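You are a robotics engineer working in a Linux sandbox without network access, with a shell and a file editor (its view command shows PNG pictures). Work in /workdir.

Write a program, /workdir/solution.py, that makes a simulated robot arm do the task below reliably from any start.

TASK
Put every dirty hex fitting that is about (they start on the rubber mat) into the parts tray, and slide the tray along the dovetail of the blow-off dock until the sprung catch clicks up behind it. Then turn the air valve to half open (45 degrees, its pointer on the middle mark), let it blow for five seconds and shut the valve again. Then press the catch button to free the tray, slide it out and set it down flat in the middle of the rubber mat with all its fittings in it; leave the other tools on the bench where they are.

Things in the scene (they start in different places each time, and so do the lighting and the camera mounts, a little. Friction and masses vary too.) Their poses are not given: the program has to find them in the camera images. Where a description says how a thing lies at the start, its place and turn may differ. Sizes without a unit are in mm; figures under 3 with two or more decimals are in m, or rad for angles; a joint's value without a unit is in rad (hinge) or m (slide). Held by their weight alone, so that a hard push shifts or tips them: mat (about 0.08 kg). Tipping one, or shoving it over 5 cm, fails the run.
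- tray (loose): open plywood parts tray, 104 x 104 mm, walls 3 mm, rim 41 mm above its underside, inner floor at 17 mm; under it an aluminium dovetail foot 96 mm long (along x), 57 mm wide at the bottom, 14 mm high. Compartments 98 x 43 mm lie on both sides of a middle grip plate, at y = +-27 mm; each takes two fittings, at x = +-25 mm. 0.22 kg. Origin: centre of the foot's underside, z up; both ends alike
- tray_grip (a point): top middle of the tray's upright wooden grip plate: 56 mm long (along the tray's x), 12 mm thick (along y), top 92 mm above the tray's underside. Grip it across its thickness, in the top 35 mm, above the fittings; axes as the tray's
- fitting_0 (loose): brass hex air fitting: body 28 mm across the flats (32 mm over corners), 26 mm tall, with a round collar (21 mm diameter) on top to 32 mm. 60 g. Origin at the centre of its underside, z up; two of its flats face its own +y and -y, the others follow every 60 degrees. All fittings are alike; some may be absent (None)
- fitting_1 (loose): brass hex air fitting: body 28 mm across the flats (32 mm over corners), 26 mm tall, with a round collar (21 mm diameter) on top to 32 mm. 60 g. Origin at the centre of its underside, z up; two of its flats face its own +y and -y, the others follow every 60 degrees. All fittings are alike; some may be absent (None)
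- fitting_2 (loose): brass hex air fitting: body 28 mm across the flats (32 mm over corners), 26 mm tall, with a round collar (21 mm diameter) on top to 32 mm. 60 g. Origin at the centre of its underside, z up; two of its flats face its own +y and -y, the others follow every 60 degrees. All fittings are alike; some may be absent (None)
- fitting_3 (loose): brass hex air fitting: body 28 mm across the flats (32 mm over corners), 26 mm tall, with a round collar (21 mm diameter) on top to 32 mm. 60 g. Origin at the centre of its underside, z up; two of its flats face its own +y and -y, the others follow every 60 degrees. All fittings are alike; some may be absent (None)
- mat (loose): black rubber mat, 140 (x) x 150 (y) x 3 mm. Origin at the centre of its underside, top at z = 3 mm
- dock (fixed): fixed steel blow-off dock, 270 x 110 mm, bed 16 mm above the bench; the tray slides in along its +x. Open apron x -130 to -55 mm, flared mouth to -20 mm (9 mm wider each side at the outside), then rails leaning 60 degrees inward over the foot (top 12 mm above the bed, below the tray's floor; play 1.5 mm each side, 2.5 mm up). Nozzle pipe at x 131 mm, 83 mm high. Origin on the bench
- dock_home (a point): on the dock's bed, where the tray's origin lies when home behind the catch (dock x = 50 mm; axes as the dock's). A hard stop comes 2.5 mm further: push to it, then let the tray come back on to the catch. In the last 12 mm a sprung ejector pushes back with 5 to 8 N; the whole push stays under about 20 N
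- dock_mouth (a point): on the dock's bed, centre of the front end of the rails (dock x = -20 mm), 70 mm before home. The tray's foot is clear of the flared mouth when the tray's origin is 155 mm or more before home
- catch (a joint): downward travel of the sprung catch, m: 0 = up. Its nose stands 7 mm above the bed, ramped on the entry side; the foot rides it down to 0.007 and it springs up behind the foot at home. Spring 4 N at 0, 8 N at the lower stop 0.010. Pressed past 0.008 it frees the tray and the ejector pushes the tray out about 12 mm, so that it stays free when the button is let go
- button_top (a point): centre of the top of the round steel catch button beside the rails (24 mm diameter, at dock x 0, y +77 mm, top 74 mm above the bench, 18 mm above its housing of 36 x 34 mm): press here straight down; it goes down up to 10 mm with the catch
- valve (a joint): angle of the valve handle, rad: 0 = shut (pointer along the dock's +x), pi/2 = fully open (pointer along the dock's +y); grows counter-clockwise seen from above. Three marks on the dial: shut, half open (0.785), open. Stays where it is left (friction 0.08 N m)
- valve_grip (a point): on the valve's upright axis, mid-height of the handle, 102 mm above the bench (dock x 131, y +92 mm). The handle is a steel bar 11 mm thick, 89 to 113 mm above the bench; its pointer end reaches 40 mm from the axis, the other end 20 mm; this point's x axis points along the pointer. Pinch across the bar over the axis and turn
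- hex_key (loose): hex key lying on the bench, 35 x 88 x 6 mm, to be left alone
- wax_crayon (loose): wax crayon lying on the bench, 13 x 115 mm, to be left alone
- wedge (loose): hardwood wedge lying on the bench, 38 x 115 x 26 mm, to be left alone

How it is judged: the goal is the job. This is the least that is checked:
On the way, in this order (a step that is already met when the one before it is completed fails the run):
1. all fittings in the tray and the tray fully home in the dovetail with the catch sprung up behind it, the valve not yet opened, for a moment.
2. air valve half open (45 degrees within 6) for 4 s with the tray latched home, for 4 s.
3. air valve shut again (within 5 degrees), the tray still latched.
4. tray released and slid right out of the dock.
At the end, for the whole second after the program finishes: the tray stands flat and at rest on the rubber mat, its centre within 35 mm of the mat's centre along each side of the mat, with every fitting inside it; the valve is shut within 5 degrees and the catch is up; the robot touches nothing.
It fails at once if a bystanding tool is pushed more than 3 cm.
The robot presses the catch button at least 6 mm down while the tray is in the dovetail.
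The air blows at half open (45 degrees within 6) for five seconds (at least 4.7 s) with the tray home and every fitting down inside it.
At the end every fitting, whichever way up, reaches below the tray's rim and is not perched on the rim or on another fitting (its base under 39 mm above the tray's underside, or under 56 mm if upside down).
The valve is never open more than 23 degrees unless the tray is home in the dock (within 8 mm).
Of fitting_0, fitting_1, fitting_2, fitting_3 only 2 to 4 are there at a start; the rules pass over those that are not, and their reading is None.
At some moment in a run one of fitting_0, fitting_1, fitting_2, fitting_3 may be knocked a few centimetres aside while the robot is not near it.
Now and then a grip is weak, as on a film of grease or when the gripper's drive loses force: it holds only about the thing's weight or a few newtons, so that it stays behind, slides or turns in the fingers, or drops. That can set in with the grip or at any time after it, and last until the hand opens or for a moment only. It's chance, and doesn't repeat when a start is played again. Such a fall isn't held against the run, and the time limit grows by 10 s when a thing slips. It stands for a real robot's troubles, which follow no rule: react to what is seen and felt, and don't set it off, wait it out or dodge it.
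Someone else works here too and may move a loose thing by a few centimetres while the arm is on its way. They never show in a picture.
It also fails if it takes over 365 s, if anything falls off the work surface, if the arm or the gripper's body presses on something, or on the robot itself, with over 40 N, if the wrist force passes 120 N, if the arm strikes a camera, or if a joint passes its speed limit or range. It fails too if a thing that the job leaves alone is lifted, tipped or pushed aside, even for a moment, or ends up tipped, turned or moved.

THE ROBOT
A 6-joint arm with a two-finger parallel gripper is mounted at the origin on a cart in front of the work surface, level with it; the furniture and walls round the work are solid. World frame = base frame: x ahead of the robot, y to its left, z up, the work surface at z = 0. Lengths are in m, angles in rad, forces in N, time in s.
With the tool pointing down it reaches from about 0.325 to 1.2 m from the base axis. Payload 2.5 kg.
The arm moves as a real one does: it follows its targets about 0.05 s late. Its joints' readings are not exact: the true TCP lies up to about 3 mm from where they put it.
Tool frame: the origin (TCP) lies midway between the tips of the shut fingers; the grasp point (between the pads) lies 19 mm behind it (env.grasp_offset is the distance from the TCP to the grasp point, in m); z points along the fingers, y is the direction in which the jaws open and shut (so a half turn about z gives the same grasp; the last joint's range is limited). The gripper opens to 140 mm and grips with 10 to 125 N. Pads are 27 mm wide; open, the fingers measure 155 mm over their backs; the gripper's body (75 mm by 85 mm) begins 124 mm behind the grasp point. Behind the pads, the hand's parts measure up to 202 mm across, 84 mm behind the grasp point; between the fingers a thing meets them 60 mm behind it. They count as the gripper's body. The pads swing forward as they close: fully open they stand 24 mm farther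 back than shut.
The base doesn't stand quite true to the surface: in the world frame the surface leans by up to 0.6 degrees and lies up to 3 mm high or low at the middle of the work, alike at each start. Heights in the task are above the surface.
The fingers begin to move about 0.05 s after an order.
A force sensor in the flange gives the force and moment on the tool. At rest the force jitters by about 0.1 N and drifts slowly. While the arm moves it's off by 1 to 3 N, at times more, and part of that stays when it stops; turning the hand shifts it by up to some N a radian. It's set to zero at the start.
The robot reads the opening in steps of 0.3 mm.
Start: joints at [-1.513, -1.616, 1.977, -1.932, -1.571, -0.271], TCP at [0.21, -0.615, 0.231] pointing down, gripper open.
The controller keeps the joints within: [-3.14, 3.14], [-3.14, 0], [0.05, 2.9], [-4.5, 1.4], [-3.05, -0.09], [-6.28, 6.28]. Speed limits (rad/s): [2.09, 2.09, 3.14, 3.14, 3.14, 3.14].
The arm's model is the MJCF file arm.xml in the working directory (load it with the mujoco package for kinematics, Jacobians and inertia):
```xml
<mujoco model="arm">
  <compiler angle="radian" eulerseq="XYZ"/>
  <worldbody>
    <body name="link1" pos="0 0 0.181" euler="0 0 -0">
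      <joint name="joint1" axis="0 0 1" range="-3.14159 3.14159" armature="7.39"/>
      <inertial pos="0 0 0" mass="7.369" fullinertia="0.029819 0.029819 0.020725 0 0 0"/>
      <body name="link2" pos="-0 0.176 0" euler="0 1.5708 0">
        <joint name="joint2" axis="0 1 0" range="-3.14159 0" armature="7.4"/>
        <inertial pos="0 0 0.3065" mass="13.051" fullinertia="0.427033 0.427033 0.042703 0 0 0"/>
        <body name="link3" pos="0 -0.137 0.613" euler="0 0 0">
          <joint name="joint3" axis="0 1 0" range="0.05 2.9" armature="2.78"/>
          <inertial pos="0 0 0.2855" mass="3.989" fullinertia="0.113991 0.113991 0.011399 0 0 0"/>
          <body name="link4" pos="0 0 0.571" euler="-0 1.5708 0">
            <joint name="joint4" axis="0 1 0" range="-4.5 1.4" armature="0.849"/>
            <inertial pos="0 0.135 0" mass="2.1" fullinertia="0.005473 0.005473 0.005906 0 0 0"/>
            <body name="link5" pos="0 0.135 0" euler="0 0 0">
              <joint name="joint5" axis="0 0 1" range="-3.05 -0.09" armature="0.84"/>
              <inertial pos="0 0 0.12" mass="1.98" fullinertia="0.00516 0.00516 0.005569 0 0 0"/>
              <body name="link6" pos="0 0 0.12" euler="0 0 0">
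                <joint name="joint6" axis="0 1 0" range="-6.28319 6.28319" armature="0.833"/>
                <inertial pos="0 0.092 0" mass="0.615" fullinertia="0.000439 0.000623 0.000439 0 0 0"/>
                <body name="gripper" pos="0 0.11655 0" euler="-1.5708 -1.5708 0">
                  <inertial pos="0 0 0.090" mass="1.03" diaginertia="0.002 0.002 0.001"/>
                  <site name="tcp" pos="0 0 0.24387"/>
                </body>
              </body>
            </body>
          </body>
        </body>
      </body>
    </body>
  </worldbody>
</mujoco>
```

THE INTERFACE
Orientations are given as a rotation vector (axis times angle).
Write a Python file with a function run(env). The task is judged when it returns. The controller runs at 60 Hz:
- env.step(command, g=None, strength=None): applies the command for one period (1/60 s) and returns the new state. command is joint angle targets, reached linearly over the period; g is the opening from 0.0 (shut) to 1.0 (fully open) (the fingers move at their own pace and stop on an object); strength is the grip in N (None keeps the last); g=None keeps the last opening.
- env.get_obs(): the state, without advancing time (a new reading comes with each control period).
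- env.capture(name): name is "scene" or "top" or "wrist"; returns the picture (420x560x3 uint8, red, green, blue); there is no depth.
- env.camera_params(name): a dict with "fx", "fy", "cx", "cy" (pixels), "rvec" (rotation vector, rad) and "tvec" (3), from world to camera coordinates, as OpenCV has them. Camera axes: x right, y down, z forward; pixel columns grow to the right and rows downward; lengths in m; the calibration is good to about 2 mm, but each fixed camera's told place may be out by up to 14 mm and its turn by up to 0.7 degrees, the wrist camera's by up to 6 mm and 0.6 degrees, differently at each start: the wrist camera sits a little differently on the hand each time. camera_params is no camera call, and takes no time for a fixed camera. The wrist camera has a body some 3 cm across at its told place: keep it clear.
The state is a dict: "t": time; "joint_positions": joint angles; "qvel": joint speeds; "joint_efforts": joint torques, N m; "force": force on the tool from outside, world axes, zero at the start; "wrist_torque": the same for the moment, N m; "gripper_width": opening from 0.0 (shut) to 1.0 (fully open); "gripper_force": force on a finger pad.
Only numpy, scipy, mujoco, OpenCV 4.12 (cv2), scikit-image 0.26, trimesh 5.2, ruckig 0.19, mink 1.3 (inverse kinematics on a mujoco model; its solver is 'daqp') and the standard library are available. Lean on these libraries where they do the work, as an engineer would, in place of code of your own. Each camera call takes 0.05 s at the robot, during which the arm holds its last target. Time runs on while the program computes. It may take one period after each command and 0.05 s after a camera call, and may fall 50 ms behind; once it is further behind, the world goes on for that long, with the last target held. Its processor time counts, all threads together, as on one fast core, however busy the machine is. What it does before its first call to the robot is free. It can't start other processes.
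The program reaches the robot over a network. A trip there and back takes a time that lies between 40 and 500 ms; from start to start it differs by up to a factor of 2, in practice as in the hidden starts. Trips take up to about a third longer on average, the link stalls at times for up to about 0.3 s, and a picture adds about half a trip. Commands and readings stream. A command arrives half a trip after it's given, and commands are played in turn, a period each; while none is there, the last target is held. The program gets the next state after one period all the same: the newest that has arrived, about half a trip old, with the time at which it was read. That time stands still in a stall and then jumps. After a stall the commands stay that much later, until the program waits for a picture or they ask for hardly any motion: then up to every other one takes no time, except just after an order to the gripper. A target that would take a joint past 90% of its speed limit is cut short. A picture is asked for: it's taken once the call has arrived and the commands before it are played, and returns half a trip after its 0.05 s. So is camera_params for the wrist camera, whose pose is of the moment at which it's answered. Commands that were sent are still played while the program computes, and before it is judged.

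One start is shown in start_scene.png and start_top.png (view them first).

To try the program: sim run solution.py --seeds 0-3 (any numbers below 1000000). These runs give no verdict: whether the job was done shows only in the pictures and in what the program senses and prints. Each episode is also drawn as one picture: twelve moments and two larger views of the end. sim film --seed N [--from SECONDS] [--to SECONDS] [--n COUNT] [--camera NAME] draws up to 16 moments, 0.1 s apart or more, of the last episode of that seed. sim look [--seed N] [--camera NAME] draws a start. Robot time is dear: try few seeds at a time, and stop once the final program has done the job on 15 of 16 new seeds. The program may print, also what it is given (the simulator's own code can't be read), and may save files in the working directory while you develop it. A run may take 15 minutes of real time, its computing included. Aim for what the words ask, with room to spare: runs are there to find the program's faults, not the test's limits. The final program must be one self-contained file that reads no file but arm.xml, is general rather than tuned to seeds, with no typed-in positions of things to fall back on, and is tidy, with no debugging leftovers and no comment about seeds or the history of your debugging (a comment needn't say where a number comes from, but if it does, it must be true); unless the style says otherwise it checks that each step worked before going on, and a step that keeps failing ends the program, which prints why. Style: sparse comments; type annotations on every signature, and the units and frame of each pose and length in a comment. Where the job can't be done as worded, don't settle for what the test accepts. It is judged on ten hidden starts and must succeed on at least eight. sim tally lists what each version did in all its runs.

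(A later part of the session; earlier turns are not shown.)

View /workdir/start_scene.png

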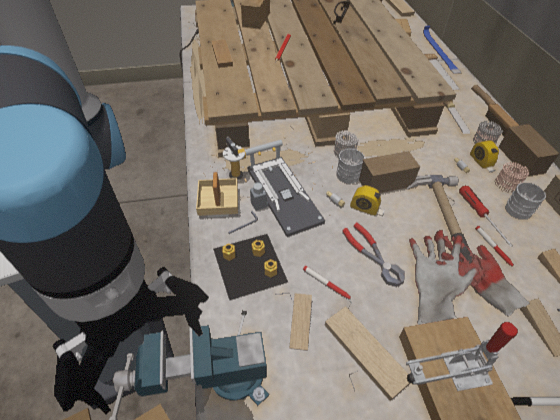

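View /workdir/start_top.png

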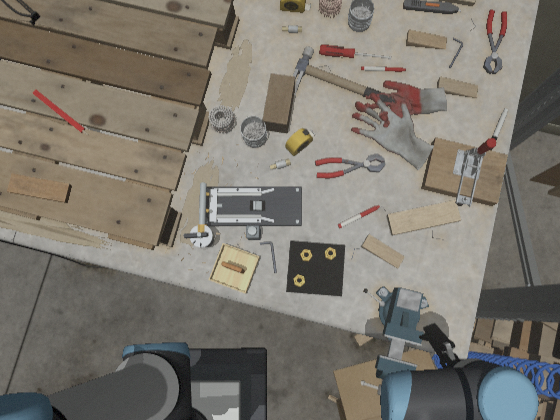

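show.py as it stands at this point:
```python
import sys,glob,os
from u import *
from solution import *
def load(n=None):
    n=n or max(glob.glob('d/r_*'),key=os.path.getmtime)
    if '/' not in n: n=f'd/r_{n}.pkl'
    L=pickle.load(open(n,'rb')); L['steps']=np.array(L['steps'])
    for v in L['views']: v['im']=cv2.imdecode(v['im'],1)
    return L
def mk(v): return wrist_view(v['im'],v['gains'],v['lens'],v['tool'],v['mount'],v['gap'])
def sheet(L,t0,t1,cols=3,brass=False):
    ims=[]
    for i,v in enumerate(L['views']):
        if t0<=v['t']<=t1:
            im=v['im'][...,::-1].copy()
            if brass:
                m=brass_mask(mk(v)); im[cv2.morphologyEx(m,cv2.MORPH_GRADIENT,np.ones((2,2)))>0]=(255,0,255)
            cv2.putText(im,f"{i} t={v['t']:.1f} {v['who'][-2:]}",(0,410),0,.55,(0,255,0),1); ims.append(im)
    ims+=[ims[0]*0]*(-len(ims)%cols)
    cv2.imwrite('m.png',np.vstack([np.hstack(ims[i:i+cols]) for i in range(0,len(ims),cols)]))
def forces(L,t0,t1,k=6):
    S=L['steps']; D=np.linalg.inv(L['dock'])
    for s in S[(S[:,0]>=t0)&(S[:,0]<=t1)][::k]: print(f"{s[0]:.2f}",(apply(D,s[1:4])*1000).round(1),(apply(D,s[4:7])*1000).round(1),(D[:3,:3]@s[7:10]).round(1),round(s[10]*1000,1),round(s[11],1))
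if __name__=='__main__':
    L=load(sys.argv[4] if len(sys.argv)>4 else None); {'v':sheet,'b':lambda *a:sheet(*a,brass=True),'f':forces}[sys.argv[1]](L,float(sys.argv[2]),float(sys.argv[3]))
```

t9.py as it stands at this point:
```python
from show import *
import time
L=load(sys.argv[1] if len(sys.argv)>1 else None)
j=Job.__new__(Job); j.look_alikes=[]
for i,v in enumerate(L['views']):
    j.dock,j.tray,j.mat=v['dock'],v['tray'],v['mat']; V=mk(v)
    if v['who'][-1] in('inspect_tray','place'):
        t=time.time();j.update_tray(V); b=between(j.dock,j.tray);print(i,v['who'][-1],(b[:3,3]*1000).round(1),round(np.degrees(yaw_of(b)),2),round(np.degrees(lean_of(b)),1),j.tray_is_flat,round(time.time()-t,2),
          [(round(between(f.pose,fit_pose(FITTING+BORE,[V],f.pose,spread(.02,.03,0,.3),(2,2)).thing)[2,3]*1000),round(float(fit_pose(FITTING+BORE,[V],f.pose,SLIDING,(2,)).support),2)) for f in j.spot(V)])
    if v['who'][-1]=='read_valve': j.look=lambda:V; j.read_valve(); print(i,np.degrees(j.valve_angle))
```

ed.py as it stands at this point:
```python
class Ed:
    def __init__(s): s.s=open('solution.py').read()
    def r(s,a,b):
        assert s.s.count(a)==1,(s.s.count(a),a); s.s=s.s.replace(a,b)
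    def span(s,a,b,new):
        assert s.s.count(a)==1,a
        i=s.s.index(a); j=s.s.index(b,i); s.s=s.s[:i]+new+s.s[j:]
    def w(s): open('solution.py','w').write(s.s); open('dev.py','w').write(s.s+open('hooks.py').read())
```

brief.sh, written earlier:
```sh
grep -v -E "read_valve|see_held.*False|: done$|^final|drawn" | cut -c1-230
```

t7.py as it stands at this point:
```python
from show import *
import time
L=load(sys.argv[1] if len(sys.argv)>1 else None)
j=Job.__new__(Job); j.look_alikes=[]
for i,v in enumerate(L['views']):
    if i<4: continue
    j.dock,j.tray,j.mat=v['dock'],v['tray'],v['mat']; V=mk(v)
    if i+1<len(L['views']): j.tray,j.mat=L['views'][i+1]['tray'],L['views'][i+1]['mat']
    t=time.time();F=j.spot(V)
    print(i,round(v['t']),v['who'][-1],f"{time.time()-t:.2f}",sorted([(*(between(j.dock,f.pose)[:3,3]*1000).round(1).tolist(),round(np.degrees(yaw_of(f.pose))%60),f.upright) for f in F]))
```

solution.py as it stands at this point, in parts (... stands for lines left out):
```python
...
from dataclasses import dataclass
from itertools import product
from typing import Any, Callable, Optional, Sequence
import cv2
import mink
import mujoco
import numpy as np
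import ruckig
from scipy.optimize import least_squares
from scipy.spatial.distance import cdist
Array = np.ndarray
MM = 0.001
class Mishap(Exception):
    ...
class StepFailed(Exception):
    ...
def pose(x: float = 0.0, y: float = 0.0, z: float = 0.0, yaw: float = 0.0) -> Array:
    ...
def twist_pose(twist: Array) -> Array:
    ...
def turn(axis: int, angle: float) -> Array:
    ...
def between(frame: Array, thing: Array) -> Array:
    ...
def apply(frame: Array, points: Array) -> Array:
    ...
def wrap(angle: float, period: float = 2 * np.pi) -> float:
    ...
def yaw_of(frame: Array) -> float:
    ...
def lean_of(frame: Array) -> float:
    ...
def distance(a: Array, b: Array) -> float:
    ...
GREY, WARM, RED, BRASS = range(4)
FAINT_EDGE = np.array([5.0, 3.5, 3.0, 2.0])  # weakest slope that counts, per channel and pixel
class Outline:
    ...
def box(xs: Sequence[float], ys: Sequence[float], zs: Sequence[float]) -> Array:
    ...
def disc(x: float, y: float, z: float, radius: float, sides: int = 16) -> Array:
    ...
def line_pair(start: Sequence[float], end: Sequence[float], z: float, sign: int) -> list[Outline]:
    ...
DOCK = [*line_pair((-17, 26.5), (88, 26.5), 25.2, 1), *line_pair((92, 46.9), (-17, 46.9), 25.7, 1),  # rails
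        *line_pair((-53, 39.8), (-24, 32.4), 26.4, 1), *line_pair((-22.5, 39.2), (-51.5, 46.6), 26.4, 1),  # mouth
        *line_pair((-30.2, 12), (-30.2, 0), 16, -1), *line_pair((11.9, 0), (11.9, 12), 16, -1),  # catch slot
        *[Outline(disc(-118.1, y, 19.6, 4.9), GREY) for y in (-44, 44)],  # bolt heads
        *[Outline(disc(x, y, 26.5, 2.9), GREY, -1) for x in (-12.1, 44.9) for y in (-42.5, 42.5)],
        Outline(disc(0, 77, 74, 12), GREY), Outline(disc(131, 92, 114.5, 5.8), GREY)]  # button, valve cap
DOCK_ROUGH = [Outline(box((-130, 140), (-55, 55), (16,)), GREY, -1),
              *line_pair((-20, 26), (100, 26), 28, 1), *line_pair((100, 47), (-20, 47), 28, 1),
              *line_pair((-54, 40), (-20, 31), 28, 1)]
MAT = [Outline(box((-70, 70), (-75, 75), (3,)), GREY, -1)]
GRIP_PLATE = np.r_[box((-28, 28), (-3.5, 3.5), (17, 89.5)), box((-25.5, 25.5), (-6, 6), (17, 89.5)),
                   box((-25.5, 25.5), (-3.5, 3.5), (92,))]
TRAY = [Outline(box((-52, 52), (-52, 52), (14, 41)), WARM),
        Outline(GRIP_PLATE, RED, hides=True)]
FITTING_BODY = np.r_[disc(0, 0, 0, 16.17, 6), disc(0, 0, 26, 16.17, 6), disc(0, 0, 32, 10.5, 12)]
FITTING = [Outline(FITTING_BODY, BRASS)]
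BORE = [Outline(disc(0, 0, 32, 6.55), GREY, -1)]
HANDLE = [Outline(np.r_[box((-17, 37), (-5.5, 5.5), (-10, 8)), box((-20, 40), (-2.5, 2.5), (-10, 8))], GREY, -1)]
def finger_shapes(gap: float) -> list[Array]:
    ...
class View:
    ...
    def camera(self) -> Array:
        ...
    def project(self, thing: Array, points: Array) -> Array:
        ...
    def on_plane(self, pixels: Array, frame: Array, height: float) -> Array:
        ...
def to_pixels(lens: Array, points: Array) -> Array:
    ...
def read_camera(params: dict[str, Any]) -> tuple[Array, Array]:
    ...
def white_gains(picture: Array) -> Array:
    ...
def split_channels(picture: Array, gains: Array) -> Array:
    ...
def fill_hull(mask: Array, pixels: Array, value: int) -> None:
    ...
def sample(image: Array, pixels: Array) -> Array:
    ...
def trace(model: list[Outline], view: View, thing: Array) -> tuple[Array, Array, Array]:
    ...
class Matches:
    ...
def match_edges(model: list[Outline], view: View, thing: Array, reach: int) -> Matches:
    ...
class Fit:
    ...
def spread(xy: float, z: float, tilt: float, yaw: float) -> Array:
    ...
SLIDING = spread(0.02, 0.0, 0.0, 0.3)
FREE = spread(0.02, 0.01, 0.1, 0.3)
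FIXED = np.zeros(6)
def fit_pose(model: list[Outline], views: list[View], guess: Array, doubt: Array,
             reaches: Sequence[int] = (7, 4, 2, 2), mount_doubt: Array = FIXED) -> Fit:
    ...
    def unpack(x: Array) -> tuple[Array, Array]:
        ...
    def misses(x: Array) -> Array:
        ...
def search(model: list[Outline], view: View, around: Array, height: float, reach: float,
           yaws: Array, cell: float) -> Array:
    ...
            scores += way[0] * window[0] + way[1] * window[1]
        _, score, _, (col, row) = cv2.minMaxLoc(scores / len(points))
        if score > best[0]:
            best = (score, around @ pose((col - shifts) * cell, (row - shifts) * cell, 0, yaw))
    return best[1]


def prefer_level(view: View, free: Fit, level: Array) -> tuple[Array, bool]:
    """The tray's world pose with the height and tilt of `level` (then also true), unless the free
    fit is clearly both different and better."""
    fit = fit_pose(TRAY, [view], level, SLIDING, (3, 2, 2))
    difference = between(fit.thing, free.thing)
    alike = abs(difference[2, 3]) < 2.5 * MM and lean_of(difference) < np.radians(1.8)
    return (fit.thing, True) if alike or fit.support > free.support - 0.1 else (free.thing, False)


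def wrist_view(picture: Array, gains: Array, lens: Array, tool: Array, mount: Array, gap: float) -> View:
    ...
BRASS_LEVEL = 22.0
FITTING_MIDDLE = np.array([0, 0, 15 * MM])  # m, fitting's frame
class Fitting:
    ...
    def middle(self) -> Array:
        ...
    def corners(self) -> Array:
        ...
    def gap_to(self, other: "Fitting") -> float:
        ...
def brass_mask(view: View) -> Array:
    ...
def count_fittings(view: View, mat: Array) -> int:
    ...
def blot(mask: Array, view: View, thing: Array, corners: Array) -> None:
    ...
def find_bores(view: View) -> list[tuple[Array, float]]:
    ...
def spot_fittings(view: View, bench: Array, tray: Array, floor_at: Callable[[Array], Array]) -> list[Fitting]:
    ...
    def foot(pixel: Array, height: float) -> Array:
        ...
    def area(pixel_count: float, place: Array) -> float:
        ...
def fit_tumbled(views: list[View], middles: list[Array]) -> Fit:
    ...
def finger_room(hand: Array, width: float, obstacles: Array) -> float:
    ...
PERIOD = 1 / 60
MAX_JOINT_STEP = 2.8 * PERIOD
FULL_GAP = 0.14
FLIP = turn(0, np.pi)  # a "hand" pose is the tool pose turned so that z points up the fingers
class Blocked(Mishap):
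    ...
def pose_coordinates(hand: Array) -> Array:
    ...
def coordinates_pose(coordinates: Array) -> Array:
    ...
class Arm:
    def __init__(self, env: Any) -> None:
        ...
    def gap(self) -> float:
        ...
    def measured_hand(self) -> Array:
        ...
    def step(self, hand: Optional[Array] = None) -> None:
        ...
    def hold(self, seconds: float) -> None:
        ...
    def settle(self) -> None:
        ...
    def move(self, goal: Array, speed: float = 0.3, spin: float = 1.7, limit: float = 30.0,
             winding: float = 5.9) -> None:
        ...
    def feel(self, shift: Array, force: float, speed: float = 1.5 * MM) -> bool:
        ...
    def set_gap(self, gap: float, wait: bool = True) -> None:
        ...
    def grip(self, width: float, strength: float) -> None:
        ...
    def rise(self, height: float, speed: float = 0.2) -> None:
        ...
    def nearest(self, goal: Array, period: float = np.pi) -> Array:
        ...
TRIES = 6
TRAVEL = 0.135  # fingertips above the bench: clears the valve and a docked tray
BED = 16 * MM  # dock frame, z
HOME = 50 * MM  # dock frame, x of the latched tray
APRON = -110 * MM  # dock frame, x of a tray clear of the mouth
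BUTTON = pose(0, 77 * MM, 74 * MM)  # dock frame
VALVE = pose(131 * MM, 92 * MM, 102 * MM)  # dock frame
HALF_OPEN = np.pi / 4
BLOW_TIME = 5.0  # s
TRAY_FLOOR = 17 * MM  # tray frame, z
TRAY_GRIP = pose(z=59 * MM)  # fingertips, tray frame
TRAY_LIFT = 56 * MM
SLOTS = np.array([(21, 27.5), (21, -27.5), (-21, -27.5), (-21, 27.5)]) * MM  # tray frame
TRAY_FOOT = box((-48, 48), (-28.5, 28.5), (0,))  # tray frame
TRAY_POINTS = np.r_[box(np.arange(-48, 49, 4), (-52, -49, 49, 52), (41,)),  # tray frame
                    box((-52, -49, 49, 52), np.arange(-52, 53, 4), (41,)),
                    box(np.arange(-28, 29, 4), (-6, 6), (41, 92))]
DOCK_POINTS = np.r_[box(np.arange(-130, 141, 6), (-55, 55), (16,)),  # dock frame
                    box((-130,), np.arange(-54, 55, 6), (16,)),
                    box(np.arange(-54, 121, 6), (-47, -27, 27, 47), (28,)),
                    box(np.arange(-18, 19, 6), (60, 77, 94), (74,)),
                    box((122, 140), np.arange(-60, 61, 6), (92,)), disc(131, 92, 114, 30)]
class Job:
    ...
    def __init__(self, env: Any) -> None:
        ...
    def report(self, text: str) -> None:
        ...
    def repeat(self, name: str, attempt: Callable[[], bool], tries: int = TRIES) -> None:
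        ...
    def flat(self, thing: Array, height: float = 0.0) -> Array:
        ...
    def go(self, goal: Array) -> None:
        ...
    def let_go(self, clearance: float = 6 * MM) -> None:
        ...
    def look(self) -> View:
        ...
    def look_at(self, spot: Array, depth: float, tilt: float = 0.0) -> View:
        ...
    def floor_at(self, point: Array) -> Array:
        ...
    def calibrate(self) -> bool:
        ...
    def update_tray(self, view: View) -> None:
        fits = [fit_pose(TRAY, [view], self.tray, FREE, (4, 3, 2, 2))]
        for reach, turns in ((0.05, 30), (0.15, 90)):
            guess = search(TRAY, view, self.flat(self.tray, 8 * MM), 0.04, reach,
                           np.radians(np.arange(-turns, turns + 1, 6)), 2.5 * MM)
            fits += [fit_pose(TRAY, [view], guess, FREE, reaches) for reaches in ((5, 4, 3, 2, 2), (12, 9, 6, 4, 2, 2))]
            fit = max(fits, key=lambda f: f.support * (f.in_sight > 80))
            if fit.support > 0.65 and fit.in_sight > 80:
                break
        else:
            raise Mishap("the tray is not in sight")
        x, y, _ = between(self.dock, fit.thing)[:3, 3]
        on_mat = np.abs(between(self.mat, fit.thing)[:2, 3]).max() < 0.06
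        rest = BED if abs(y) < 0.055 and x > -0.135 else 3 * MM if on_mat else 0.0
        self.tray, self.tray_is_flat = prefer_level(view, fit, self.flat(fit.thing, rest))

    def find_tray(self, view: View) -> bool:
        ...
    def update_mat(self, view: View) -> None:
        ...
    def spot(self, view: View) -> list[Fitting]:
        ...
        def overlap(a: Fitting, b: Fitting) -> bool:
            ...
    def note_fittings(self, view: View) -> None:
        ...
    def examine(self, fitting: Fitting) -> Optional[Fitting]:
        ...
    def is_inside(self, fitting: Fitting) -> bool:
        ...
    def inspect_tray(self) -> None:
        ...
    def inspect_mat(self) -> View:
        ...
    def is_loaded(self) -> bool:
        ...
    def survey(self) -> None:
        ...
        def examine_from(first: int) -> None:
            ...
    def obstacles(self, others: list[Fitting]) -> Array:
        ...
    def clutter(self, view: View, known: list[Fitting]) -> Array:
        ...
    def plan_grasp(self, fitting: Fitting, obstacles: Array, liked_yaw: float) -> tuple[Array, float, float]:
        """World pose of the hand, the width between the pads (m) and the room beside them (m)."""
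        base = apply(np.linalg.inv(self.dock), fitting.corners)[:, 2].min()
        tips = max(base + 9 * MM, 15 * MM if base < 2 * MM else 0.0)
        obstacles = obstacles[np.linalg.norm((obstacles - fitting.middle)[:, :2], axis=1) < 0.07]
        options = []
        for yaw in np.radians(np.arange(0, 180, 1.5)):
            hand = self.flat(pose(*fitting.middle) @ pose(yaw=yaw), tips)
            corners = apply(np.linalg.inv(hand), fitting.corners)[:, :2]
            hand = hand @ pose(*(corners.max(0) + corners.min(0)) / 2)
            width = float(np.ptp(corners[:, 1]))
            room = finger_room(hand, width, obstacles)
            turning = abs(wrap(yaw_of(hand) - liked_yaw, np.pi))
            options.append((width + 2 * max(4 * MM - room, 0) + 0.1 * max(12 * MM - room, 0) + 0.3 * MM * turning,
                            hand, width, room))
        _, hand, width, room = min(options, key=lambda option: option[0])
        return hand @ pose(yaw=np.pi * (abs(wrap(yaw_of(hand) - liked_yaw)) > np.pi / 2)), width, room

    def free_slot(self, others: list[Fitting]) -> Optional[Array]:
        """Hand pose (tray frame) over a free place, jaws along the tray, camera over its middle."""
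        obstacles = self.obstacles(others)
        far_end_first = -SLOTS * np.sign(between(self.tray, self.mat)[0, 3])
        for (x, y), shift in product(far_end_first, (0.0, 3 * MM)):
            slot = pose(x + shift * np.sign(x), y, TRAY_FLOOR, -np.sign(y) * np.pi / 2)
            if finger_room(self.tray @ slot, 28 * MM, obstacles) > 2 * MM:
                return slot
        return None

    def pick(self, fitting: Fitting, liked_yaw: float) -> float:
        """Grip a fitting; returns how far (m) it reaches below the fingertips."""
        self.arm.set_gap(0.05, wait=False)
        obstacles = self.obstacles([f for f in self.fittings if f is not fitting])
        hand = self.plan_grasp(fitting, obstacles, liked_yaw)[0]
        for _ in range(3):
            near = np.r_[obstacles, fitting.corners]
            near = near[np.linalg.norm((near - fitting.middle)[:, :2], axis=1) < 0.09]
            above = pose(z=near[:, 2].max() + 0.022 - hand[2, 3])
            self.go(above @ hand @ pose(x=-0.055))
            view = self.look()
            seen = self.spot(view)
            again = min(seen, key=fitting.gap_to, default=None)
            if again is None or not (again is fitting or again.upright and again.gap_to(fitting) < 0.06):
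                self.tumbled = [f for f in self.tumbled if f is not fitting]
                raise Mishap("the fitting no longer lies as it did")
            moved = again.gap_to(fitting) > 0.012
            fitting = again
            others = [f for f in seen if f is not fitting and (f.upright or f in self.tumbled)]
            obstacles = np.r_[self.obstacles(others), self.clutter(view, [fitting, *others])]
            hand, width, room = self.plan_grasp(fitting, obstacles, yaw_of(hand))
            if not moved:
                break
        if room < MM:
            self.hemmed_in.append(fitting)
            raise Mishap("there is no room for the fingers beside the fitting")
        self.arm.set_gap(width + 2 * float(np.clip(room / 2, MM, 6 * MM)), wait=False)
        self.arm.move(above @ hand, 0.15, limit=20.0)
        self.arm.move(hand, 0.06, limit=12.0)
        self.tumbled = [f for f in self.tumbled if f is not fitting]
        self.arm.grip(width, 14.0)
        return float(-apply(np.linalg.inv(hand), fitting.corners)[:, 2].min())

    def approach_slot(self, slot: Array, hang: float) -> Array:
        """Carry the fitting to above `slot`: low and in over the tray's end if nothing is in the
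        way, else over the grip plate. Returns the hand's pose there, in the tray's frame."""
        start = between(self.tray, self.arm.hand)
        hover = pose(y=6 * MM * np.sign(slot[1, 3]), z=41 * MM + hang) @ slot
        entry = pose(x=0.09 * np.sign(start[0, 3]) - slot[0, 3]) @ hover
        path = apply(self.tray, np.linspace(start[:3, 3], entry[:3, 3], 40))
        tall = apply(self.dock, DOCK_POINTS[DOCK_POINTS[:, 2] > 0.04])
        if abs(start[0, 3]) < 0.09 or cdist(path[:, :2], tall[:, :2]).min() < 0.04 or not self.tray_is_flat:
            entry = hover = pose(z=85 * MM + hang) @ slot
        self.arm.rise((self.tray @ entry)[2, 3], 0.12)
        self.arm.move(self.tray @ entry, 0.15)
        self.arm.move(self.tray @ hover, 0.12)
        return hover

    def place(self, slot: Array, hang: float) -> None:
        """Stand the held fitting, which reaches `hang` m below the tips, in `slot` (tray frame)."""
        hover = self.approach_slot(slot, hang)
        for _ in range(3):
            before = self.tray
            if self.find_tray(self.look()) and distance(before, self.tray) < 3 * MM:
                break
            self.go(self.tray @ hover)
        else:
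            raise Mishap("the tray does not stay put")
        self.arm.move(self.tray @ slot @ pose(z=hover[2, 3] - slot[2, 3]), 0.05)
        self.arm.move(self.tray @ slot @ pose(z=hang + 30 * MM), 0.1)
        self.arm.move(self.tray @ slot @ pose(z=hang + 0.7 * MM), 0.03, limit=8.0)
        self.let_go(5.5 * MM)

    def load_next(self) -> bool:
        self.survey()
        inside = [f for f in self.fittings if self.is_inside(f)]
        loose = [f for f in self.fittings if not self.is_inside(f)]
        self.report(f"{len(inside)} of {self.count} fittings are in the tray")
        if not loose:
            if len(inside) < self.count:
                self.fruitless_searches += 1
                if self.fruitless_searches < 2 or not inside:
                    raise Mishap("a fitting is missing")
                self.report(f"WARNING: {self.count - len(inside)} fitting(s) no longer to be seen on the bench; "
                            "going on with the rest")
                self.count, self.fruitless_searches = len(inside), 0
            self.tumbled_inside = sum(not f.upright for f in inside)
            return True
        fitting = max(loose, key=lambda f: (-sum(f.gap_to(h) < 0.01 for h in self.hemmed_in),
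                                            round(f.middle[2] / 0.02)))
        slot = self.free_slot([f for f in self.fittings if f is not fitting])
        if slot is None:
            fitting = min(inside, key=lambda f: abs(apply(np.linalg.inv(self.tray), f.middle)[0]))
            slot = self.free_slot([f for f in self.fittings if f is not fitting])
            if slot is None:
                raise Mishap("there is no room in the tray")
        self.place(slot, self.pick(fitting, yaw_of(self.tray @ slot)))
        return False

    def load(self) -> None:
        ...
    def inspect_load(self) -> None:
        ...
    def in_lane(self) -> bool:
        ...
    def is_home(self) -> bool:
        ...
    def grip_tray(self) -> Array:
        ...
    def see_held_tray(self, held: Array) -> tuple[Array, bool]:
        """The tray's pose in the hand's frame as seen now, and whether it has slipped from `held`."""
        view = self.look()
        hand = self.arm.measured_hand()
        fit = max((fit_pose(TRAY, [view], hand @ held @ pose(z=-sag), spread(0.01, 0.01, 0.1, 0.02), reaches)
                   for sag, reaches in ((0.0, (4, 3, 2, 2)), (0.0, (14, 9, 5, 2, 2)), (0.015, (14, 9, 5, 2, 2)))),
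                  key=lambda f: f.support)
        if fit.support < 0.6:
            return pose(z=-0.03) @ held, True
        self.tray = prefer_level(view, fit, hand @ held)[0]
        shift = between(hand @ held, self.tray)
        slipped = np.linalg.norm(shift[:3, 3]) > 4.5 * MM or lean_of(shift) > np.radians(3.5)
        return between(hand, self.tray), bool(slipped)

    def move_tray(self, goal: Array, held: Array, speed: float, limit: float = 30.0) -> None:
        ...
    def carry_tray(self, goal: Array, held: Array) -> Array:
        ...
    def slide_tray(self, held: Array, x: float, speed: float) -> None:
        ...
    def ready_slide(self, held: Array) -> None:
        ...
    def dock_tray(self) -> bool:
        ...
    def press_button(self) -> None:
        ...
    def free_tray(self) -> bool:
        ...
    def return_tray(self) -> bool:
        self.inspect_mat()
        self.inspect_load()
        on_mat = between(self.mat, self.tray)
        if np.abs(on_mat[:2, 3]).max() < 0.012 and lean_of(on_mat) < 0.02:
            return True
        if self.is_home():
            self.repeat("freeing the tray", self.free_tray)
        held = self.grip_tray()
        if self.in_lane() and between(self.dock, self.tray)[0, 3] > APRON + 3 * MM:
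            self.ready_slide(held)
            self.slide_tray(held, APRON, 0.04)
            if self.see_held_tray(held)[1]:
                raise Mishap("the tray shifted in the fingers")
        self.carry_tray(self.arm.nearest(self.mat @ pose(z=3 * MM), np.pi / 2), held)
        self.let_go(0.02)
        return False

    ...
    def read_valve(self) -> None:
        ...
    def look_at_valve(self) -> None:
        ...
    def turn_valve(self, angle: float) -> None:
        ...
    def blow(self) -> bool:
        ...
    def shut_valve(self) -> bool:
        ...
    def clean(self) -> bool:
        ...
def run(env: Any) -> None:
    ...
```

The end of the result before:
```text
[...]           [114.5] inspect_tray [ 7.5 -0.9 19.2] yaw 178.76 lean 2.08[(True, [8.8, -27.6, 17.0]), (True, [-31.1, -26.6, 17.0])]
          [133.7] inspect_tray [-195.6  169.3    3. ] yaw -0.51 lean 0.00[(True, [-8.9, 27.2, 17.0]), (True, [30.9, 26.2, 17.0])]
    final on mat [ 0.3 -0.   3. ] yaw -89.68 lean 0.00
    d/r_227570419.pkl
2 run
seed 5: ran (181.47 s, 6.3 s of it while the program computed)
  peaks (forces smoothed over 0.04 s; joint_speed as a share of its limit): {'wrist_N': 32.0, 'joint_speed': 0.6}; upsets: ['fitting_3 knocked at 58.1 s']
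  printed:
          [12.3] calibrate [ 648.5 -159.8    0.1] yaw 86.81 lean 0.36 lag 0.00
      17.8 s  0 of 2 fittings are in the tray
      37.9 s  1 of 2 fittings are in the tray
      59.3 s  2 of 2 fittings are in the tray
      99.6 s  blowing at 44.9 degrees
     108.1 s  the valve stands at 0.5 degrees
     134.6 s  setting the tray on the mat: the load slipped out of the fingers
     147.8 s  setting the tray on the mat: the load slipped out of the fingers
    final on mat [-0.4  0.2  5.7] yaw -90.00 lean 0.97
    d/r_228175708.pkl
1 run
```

```bash
cd /workdir; python - <<'E'
from show import *
L=load('227650812');sheet(L,95,118.5,3);a=cv2.imread('m.png')
L=load('228175708');sheet(L,147,190,3);b=cv2.imread('m.png');cv2.imwrite('m.png',np.vstack([a,b]))
E
python t9.py 228175708 | tail -4
```

View /workdir/m.png

```text
Traceback (most recent call last):
  File "/workdir/t9.py", line 9, in <module>
    [(round(between(f.pose,fit_pose(FITTING+BORE,[V],f.pose,spread(.02,.03,0,.3),(2,2)).thing)[2,3]*1000),round(float(fit_pose(FITTING+BORE,[V],f.pose,SLIDING,(2,)).support),2)) for f in j.spot(V)])
                                                                                                                                                                                           ~~~~~~^^^
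  File "/workdir/solution.py", line 770, in spot
    for known in self.tumbled:
                 ^^^^^^^^^^^^
AttributeError: 'Job' object has no attribute 'tumbled'
```

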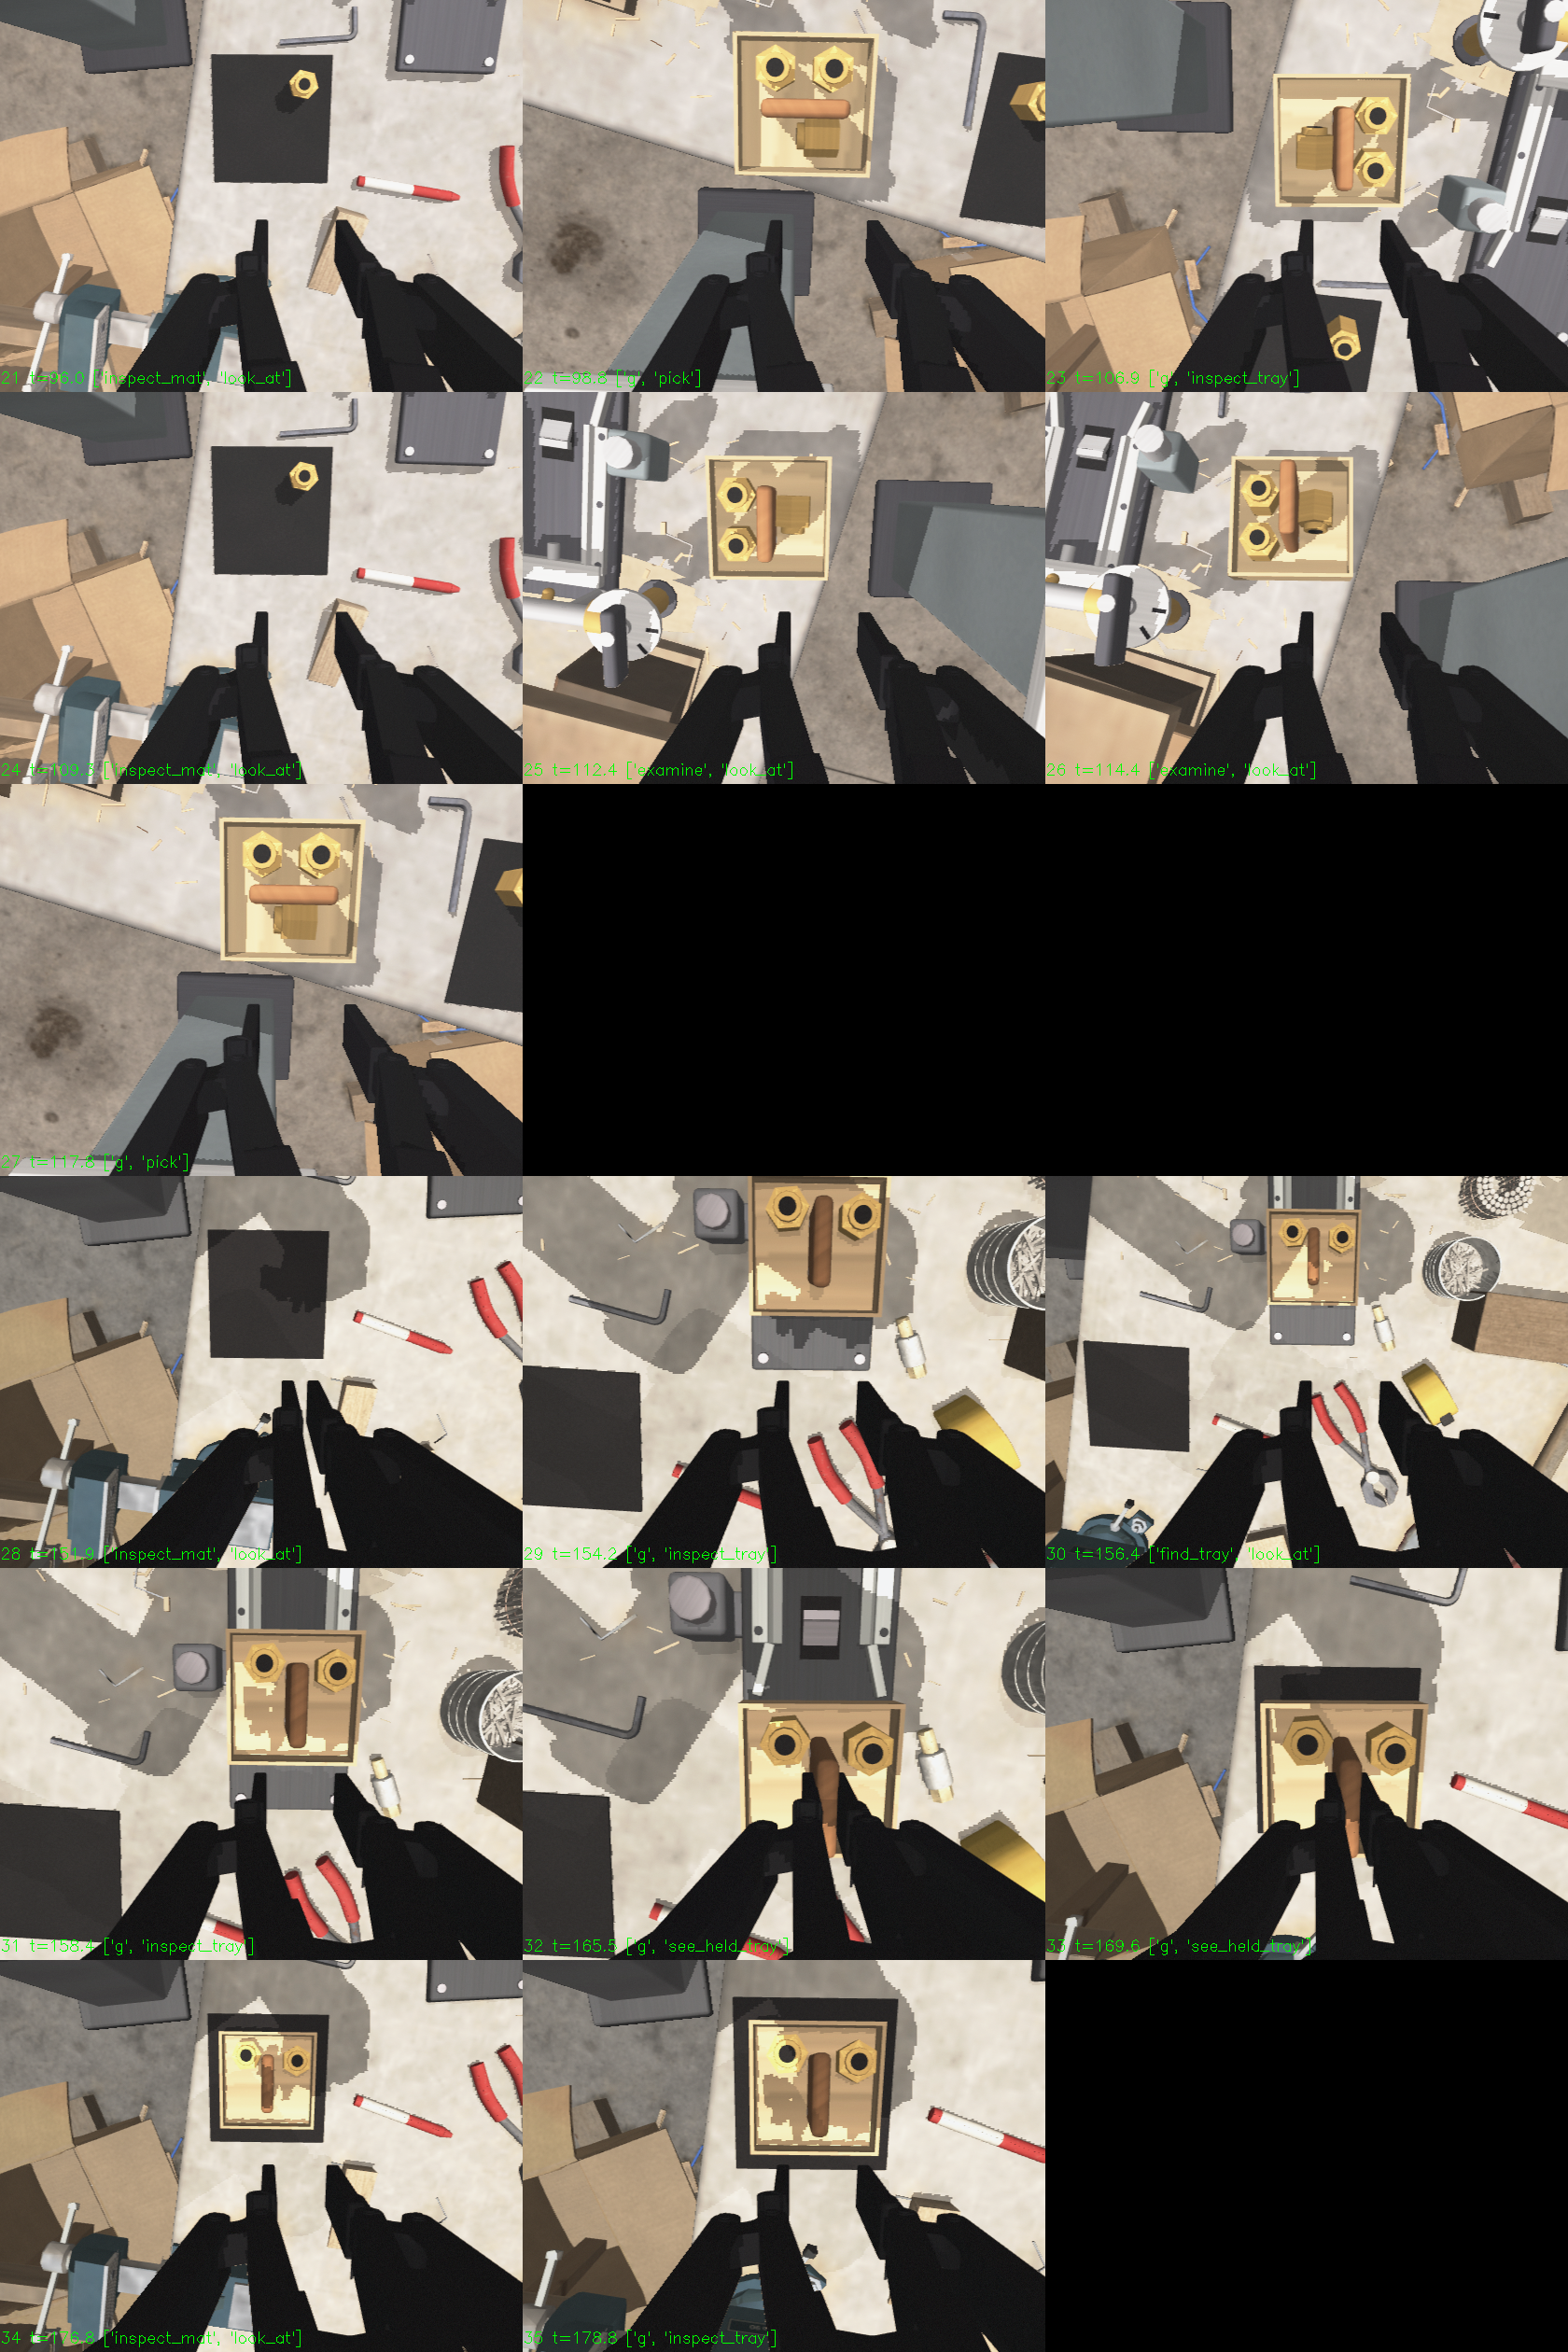

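```bash
cd /workdir; sed -i 's/j.look_alikes=\[\]/j.look_alikes=[]; j.tumbled=[]/' t7.py t9.py; python - <<'E'
from ed import Ed
e=Ed()
e.r('''def prefer_level(view: View, free: Fit, level: Array) -> tuple[Array, bool]:
    """The tray's world pose with the height and tilt of `level` (then also true), unless the free
    fit is clearly both different and better."""''','''def prefer_level(view: View, free: Fit, level: Array, slack: float) -> tuple[Array, bool]:
    """The tray's world pose with the height and tilt of `level` (then also true), unless the free
    fit is clearly better and differs in tilt, or in height by over `slack` m."""''')
e.r("< 2.5 * MM and lean_of(difference) < np.radians(1.8)","< slack and lean_of(difference) < np.radians(1.6)")
e.r("self.flat(fit.thing, rest))","self.flat(fit.thing, rest), 5 * MM)")
e.r("prefer_level(view, fit, hand @ held)","prefer_level(view, fit, hand @ held, 2.5 * MM)")
e.r("lean_of(on_mat) < 0.02","lean_of(on_mat) < 0.05")
e.span("            hand = hand @ pose(*(corners.max(0)","        _, hand, width, room = min",'''            width = float(np.ptp(corners[:, 1]))
            turning = abs(wrap(yaw_of(hand) - liked_yaw, np.pi))
            for shift in (0.0, -4 * MM, 4 * MM):
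                shifted = hand @ pose(*(corners.max(0) + corners.min(0)) / 2 + [shift, 0])
                room = finger_room(shifted, width, obstacles)
                crowding = 2 * max(4 * MM - room, 0) + 0.1 * max(12 * MM - room, 0)
                options.append((width + crowding + 0.4 * abs(shift) + 0.3 * MM * turning, shifted, width, room))
''')
e.r('''liked_yaw: float) -> float:
        """Grip a fitting; returns how far (m) it reaches below the fingertips."""''','''liked_yaw: float) -> Array:
        """Grip a fitting; returns the hand's pose relative to the middle of its underside."""''')
e.r('''        return float(-apply(np.linalg.inv(hand), fitting.corners)[:, 2].min())''','''        corners = apply(np.linalg.inv(hand), fitting.corners)
        return pose(x=-(corners[:, 0].max() + corners[:, 0].min()) / 2, z=-corners[:, 2].min())''')
e.r("def approach_slot(self, slot: Array, hang: float)","def approach_slot(self, slot: Array)")
e.r("z=41 * MM + hang) @ slot","z=41 * MM) @ slot")
e.r("pose(z=85 * MM + hang) @ slot","pose(z=85 * MM) @ slot")
e.r('''    def place(self, slot: Array, hang: float) -> None:
        """Stand the held fitting, which reaches `hang` m below the tips, in `slot` (tray frame)."""
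        hover = self.approach_slot(slot, hang)''','''    def place(self, slot: Array) -> None:
        """Stand the held fitting in the tray; `slot` is the hand's pose for that, in the tray's frame."""
        hover = self.approach_slot(slot)''')
e.r("pose(z=hang + 30 * MM)","pose(z=30 * MM)")
e.r("pose(z=hang + 0.7 * MM)","pose(z=0.7 * MM)")
e.r("self.place(slot, self.pick(fitting, yaw_of(self.tray @ slot)))","self.place(slot @ self.pick(fitting, yaw_of(self.tray @ slot)))")
e.r('"""Hand pose (tray frame) over a free place, jaws along the tray, camera over its middle."""','"""A free place on the floor (tray frame), turned so that the jaws lie along the tray and\n        the camera looks down on its middle."""')
e.w()
E
python - <<'E'
s=open('/workdir/fault_fit.py').read()
a=s.index("    inplace =")
s=s[:a]+'''    incarry = 'carry_tray' in getattr(arm, 'stack', [])
    if incarry and not ST['last']: ST['done'] = False; ST['n'] += 1
    ST['last'] = incarry
    x, y, z = between(j.dock, arm.hand)[:3, 3]
    if incarry and not ST['done'] and z > .11 and ((ST['n'] == 1 and y < YD) or (j.tray is not None and getattr(j, 'blown', 0) == 1 and y > 0.075)):
        print('   DROP tray', round(x, 3), round(y, 3), round(arm.obs['t'], 1)); ST.update(until=20, g=(arm.gap + .008) / .14, done=True)
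        if getattr(j, 'blown', 0): j.blown = 2
    if 'turn_valve' in getattr(arm, 'stack', []) and not hasattr(j, 'blown'): j.blown = 1
YD = 0.085
'''
open('/workdir/fault_tray.py','w').write(s)
E
cat dev.py fault_tray.py > devf.py; sim run devf.py --seeds 13 | sh brief.sh;  sed -i 's/^YD = .*/YD = 0.06/; s/y > 0.075/y > 0.035/' devf.py; sim run devf.py --seeds 15 | sh brief.sh
```

```text
seed 13: ran (188.5 s, 7.29 s of it while the program computed)
  peaks (forces smoothed over 0.04 s; joint_speed as a share of its limit): {'wrist_N': 28.42, 'joint_speed': 0.57}; upsets: ['tray was moved 32 mm at 8.8 s', 'fitting_1 knocked at 58.3 s']
  printed:
          [12.4] calibrate [ 650.2 -158.    -0.2] yaw 86.57 lean 0.46 lag 0.00
          [16.8] inspect_tray [ 22.  228.8  -0. ] yaw 20.61 lean 0.00[]
      19.4 s  0 of 2 fittings are in the tray
          [25.5] grip 27.3 15.9 lag 0.62
          [36.9] inspect_tray [ 22.1 228.6  -0. ] yaw 20.66 lean 0.00[(True, [21.2, 27.3, 17.0])]
      39.6 s  1 of 2 fittings are in the tray
          [45.4] grip 27.3 15.9 lag 0.49
          [56.9] inspect_tray [ 22.1 228.8  -0. ] yaw 20.62 lean 0.00[(True, [21.1, -27.5, 17.0]), (True, [21.0, 27.3, 17.0])]
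      59.6 s  2 of 2 fittings are in the tray
          [65.2] inspect_tray [ 24.  228.5  -0. ] yaw 22.20 lean 0.00[(True, [20.9, 27.4, 17.0]), (True, [34.9, -33.0, 17.0])]
          [68.2] grip 10.4 44.4 lag 0.48
       DROP tray -0.112 0.084 71.8
          [73.5] see_held_tray [  0.   0. -89.] yaw 0.00 lean 0.00True
      73.6 s  latching the tray: the load slipped out of the fingers
          [78.2] inspect_tray [-113.7   76.3   10.1] yaw -0.84 lean 17.93[(True, [19.2, 33.0, 17.0]), (False, [2.9, -23.0, 17.0])]
          [79.4] inspect_tray [-113.8   76.3   10. ] yaw -0.89 lean 18.04[(True, [19.2, 33.0, 17.0]), (False, [2.8, -23.0, 17.0])]
          [85.9] examine [-102.2   65.7   42.4] yaw -63.19 lean 47.57False
      85.9 s  2 of 2 fittings are in the tray
          [88.3] inspect_tray [-113.8   76.3   10.1] yaw -0.90 lean 18.03[(True, [19.2, 33.0, 17.0]), (False, [11.8, -19.9, 27.5])]
          [91.5] grip 10.4 45.3 lag 0.49
          [98.6] feel True [-110.1   -0.1   76.7] yaw -0.38 lean 0.00
          [111.3] feel True [54.3 -0.4 78. ] yaw -0.43 lean 0.16
          [115.3] inspect_tray [49.9  0.2 16. ] yaw -0.13 lean 0.00[(True, [15.5, -20.2, 17.0]), (True, [18.6, 31.4, 17.0])]
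          [120.0] grip 8.8 41.9 lag 0.52
     122.7 s  blowing at 45.8 degrees
     131.5 s  the valve stands at 0.7 degrees
          [133.3] inspect_tray [49.8  0.2 16. ] yaw -0.10 lean 0.00[(True, [15.5, -20.2, 17.0]), (True, [18.6, 31.3, 17.0])]
          [141.7] feel True [-0.1 76.8 64.1] yaw 0.00 lean 0.04
          [147.0] inspect_tray [ 3.3 -0.6 19.5] yaw -0.80 lean 2.26[(True, [32.7, -20.0, 17.0]), (True, [34.0, 30.7, 17.0])]
          [152.1] inspect_tray [ 3.3 -0.6 19.5] yaw -0.81 lean 2.37[(True, [32.7, -20.1, 17.0]), (True, [34.0, 30.7, 17.0])]
          [155.3] grip 10.4 45.8 lag 0.56
       DROP tray -0.15 0.076 161.6
     162.6 s  setting the tray on the mat: the load slipped out of the fingers
          [169.4] inspect_tray [-163.8   91.6    2.1] yaw 6.58 lean 2.45[(True, [19.0, -29.7, 17.0]), (True, [24.1, 33.0, 17.0])]
          [172.5] grip 10.4 45.6 lag 0.51
          [180.4] feel True [-229.   217.1   63.2] yaw -3.98 lean 0.03
          [185.9] inspect_tray [-229.  218.    3.] yaw -3.56 lean 0.00[(True, [19.1, -29.4, 17.0]), (True, [24.3, 32.7, 17.0])]
    final on mat [ 0.4 -0.2  3. ] yaw -90.06 lean 0.00
    d/r_228596636.pkl
1 run
seed 15: ran (184.04 s, 6.57 s of it while the program computed)
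  peaks (forces smoothed over 0.04 s; joint_speed as a share of its limit): {'wrist_N': 42.76, 'joint_speed': 0.6}; upsets: ['fitting_3 knocked at 29.4 s']
  printed:
          [11.6] calibrate [ 645.2 -159.6    0.1] yaw 83.31 lean 0.45 lag 0.00
          [14.1] inspect_tray [ 22.  201.7   0. ] yaw 25.34 lean 0.00[]
      16.3 s  0 of 2 fittings are in the tray
          [22.1] grip 27.3 15.8 lag 0.38
          [33.2] inspect_tray [ 22. 201.   0.] yaw 25.31 lean 0.00[(True, [20.5, 26.4, 17.0])]
      35.8 s  1 of 2 fittings are in the tray
          [41.4] grip 27.0 15.6 lag 0.37
          [52.5] inspect_tray [ 21.4 200.9   0. ] yaw 25.52 lean 0.00[(True, [20.6, 25.9, 17.0]), (True, [21.2, -27.7, 17.0])]
      55.1 s  2 of 2 fittings are in the tray
          [60.6] inspect_tray [ 21.5 200.9   0. ] yaw 25.43 lean 0.00[(True, [20.4, 25.9, 17.0]), (True, [21.0, -27.7, 17.0])]
          [63.5] grip 10.4 44.5 lag 0.38
       DROP tray -0.111 0.059 67.2
          [68.6] see_held_tray [  0.   0. -89.] yaw 0.00 lean 0.00True
      68.7 s  latching the tray: the load slipped out of the fingers
          [71.3] inspect_tray [-106.9   42.    16. ] yaw -1.74 lean 0.00[(True, [24.7, -28.0, 17.0]), (True, [22.4, 23.9, 17.0])]
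          [74.6] grip 10.4 44.4 lag 0.33
          [80.3] feel True [-110.2   -0.5   77.8] yaw -0.25 lean 0.07
      81.0 s  latching the tray: the tray is not level for the rails
          [83.7] inspect_tray [-110.3   -0.2   16. ] yaw -0.05 lean 0.00[(True, [22.5, 23.8, 17.0]), (True, [24.5, -28.3, 17.0])]
          [86.5] grip 10.4 44.6 lag 0.43
          [100.2] feel False [60.  -0.  75.8] yaw 0.00 lean 0.00
          [103.7] inspect_tray [31.1 -0.3 18.8] yaw -0.11 lean 2.99[(True, [28.7, 23.2, 17.0]), (True, [30.9, -27.6, 17.0])]
          [106.6] grip 10.4 46.6 lag 0.33
          [112.8] feel True [55.5  0.1 78.3] yaw -0.09 lean 3.21
          [116.5] inspect_tray [49.8  0.3 16. ] yaw 0.02 lean 0.00[(True, [30.1, 23.5, 17.0]), (True, [31.8, -26.9, 17.0])]
          [121.2] grip 9.1 41.4 lag 0.46
     123.7 s  blowing at 45.6 degrees
     132.3 s  the valve stands at 0.3 degrees
          [134.0] inspect_tray [49.7  0.3 16. ] yaw -0.05 lean 0.00[(True, [30.1, 23.5, 17.0]), (True, [31.9, -26.9, 17.0])]
          [142.1] feel True [-0.1 76.8 64.1] yaw 0.00 lean 0.03
          [147.7] inspect_tray [-28.3   0.1  19. ] yaw -0.86 lean 2.18[(True, [34.2, 22.0, 17.0]), (True, [34.5, -27.8, 17.0])]
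          [151.8] inspect_tray [-29.6   0.8  16. ] yaw -0.77 lean 0.00[(True, [34.2, -28.8, 17.0]), (True, [34.1, 21.9, 17.0])]
          [154.7] grip 10.4 45.7 lag 0.42
       DROP tray -0.128 0.037 160.3
     161.2 s  setting the tray on the mat: the load slipped out of the fingers
          [167.1] inspect_tray [-136.4   90.8    2.6] yaw 15.15 lean 1.76[(True, [25.3, -20.2, 17.0]), (True, [34.4, 31.8, 17.0])]
          [170.1] grip 10.4 44.4 lag 0.44
          [176.8] feel True [-202.6  185.7   64. ] yaw 7.35 lean 0.03
          [181.5] inspect_tray [-202.5  186.     3. ] yaw 7.56 lean 0.00[(True, [25.6, -20.6, 17.0]), (True, [34.6, 31.7, 17.0])]
    final on mat [-0.1  0.6  3. ] yaw 89.91 lean 0.00
    d/r_228973525.pkl
1 run
```

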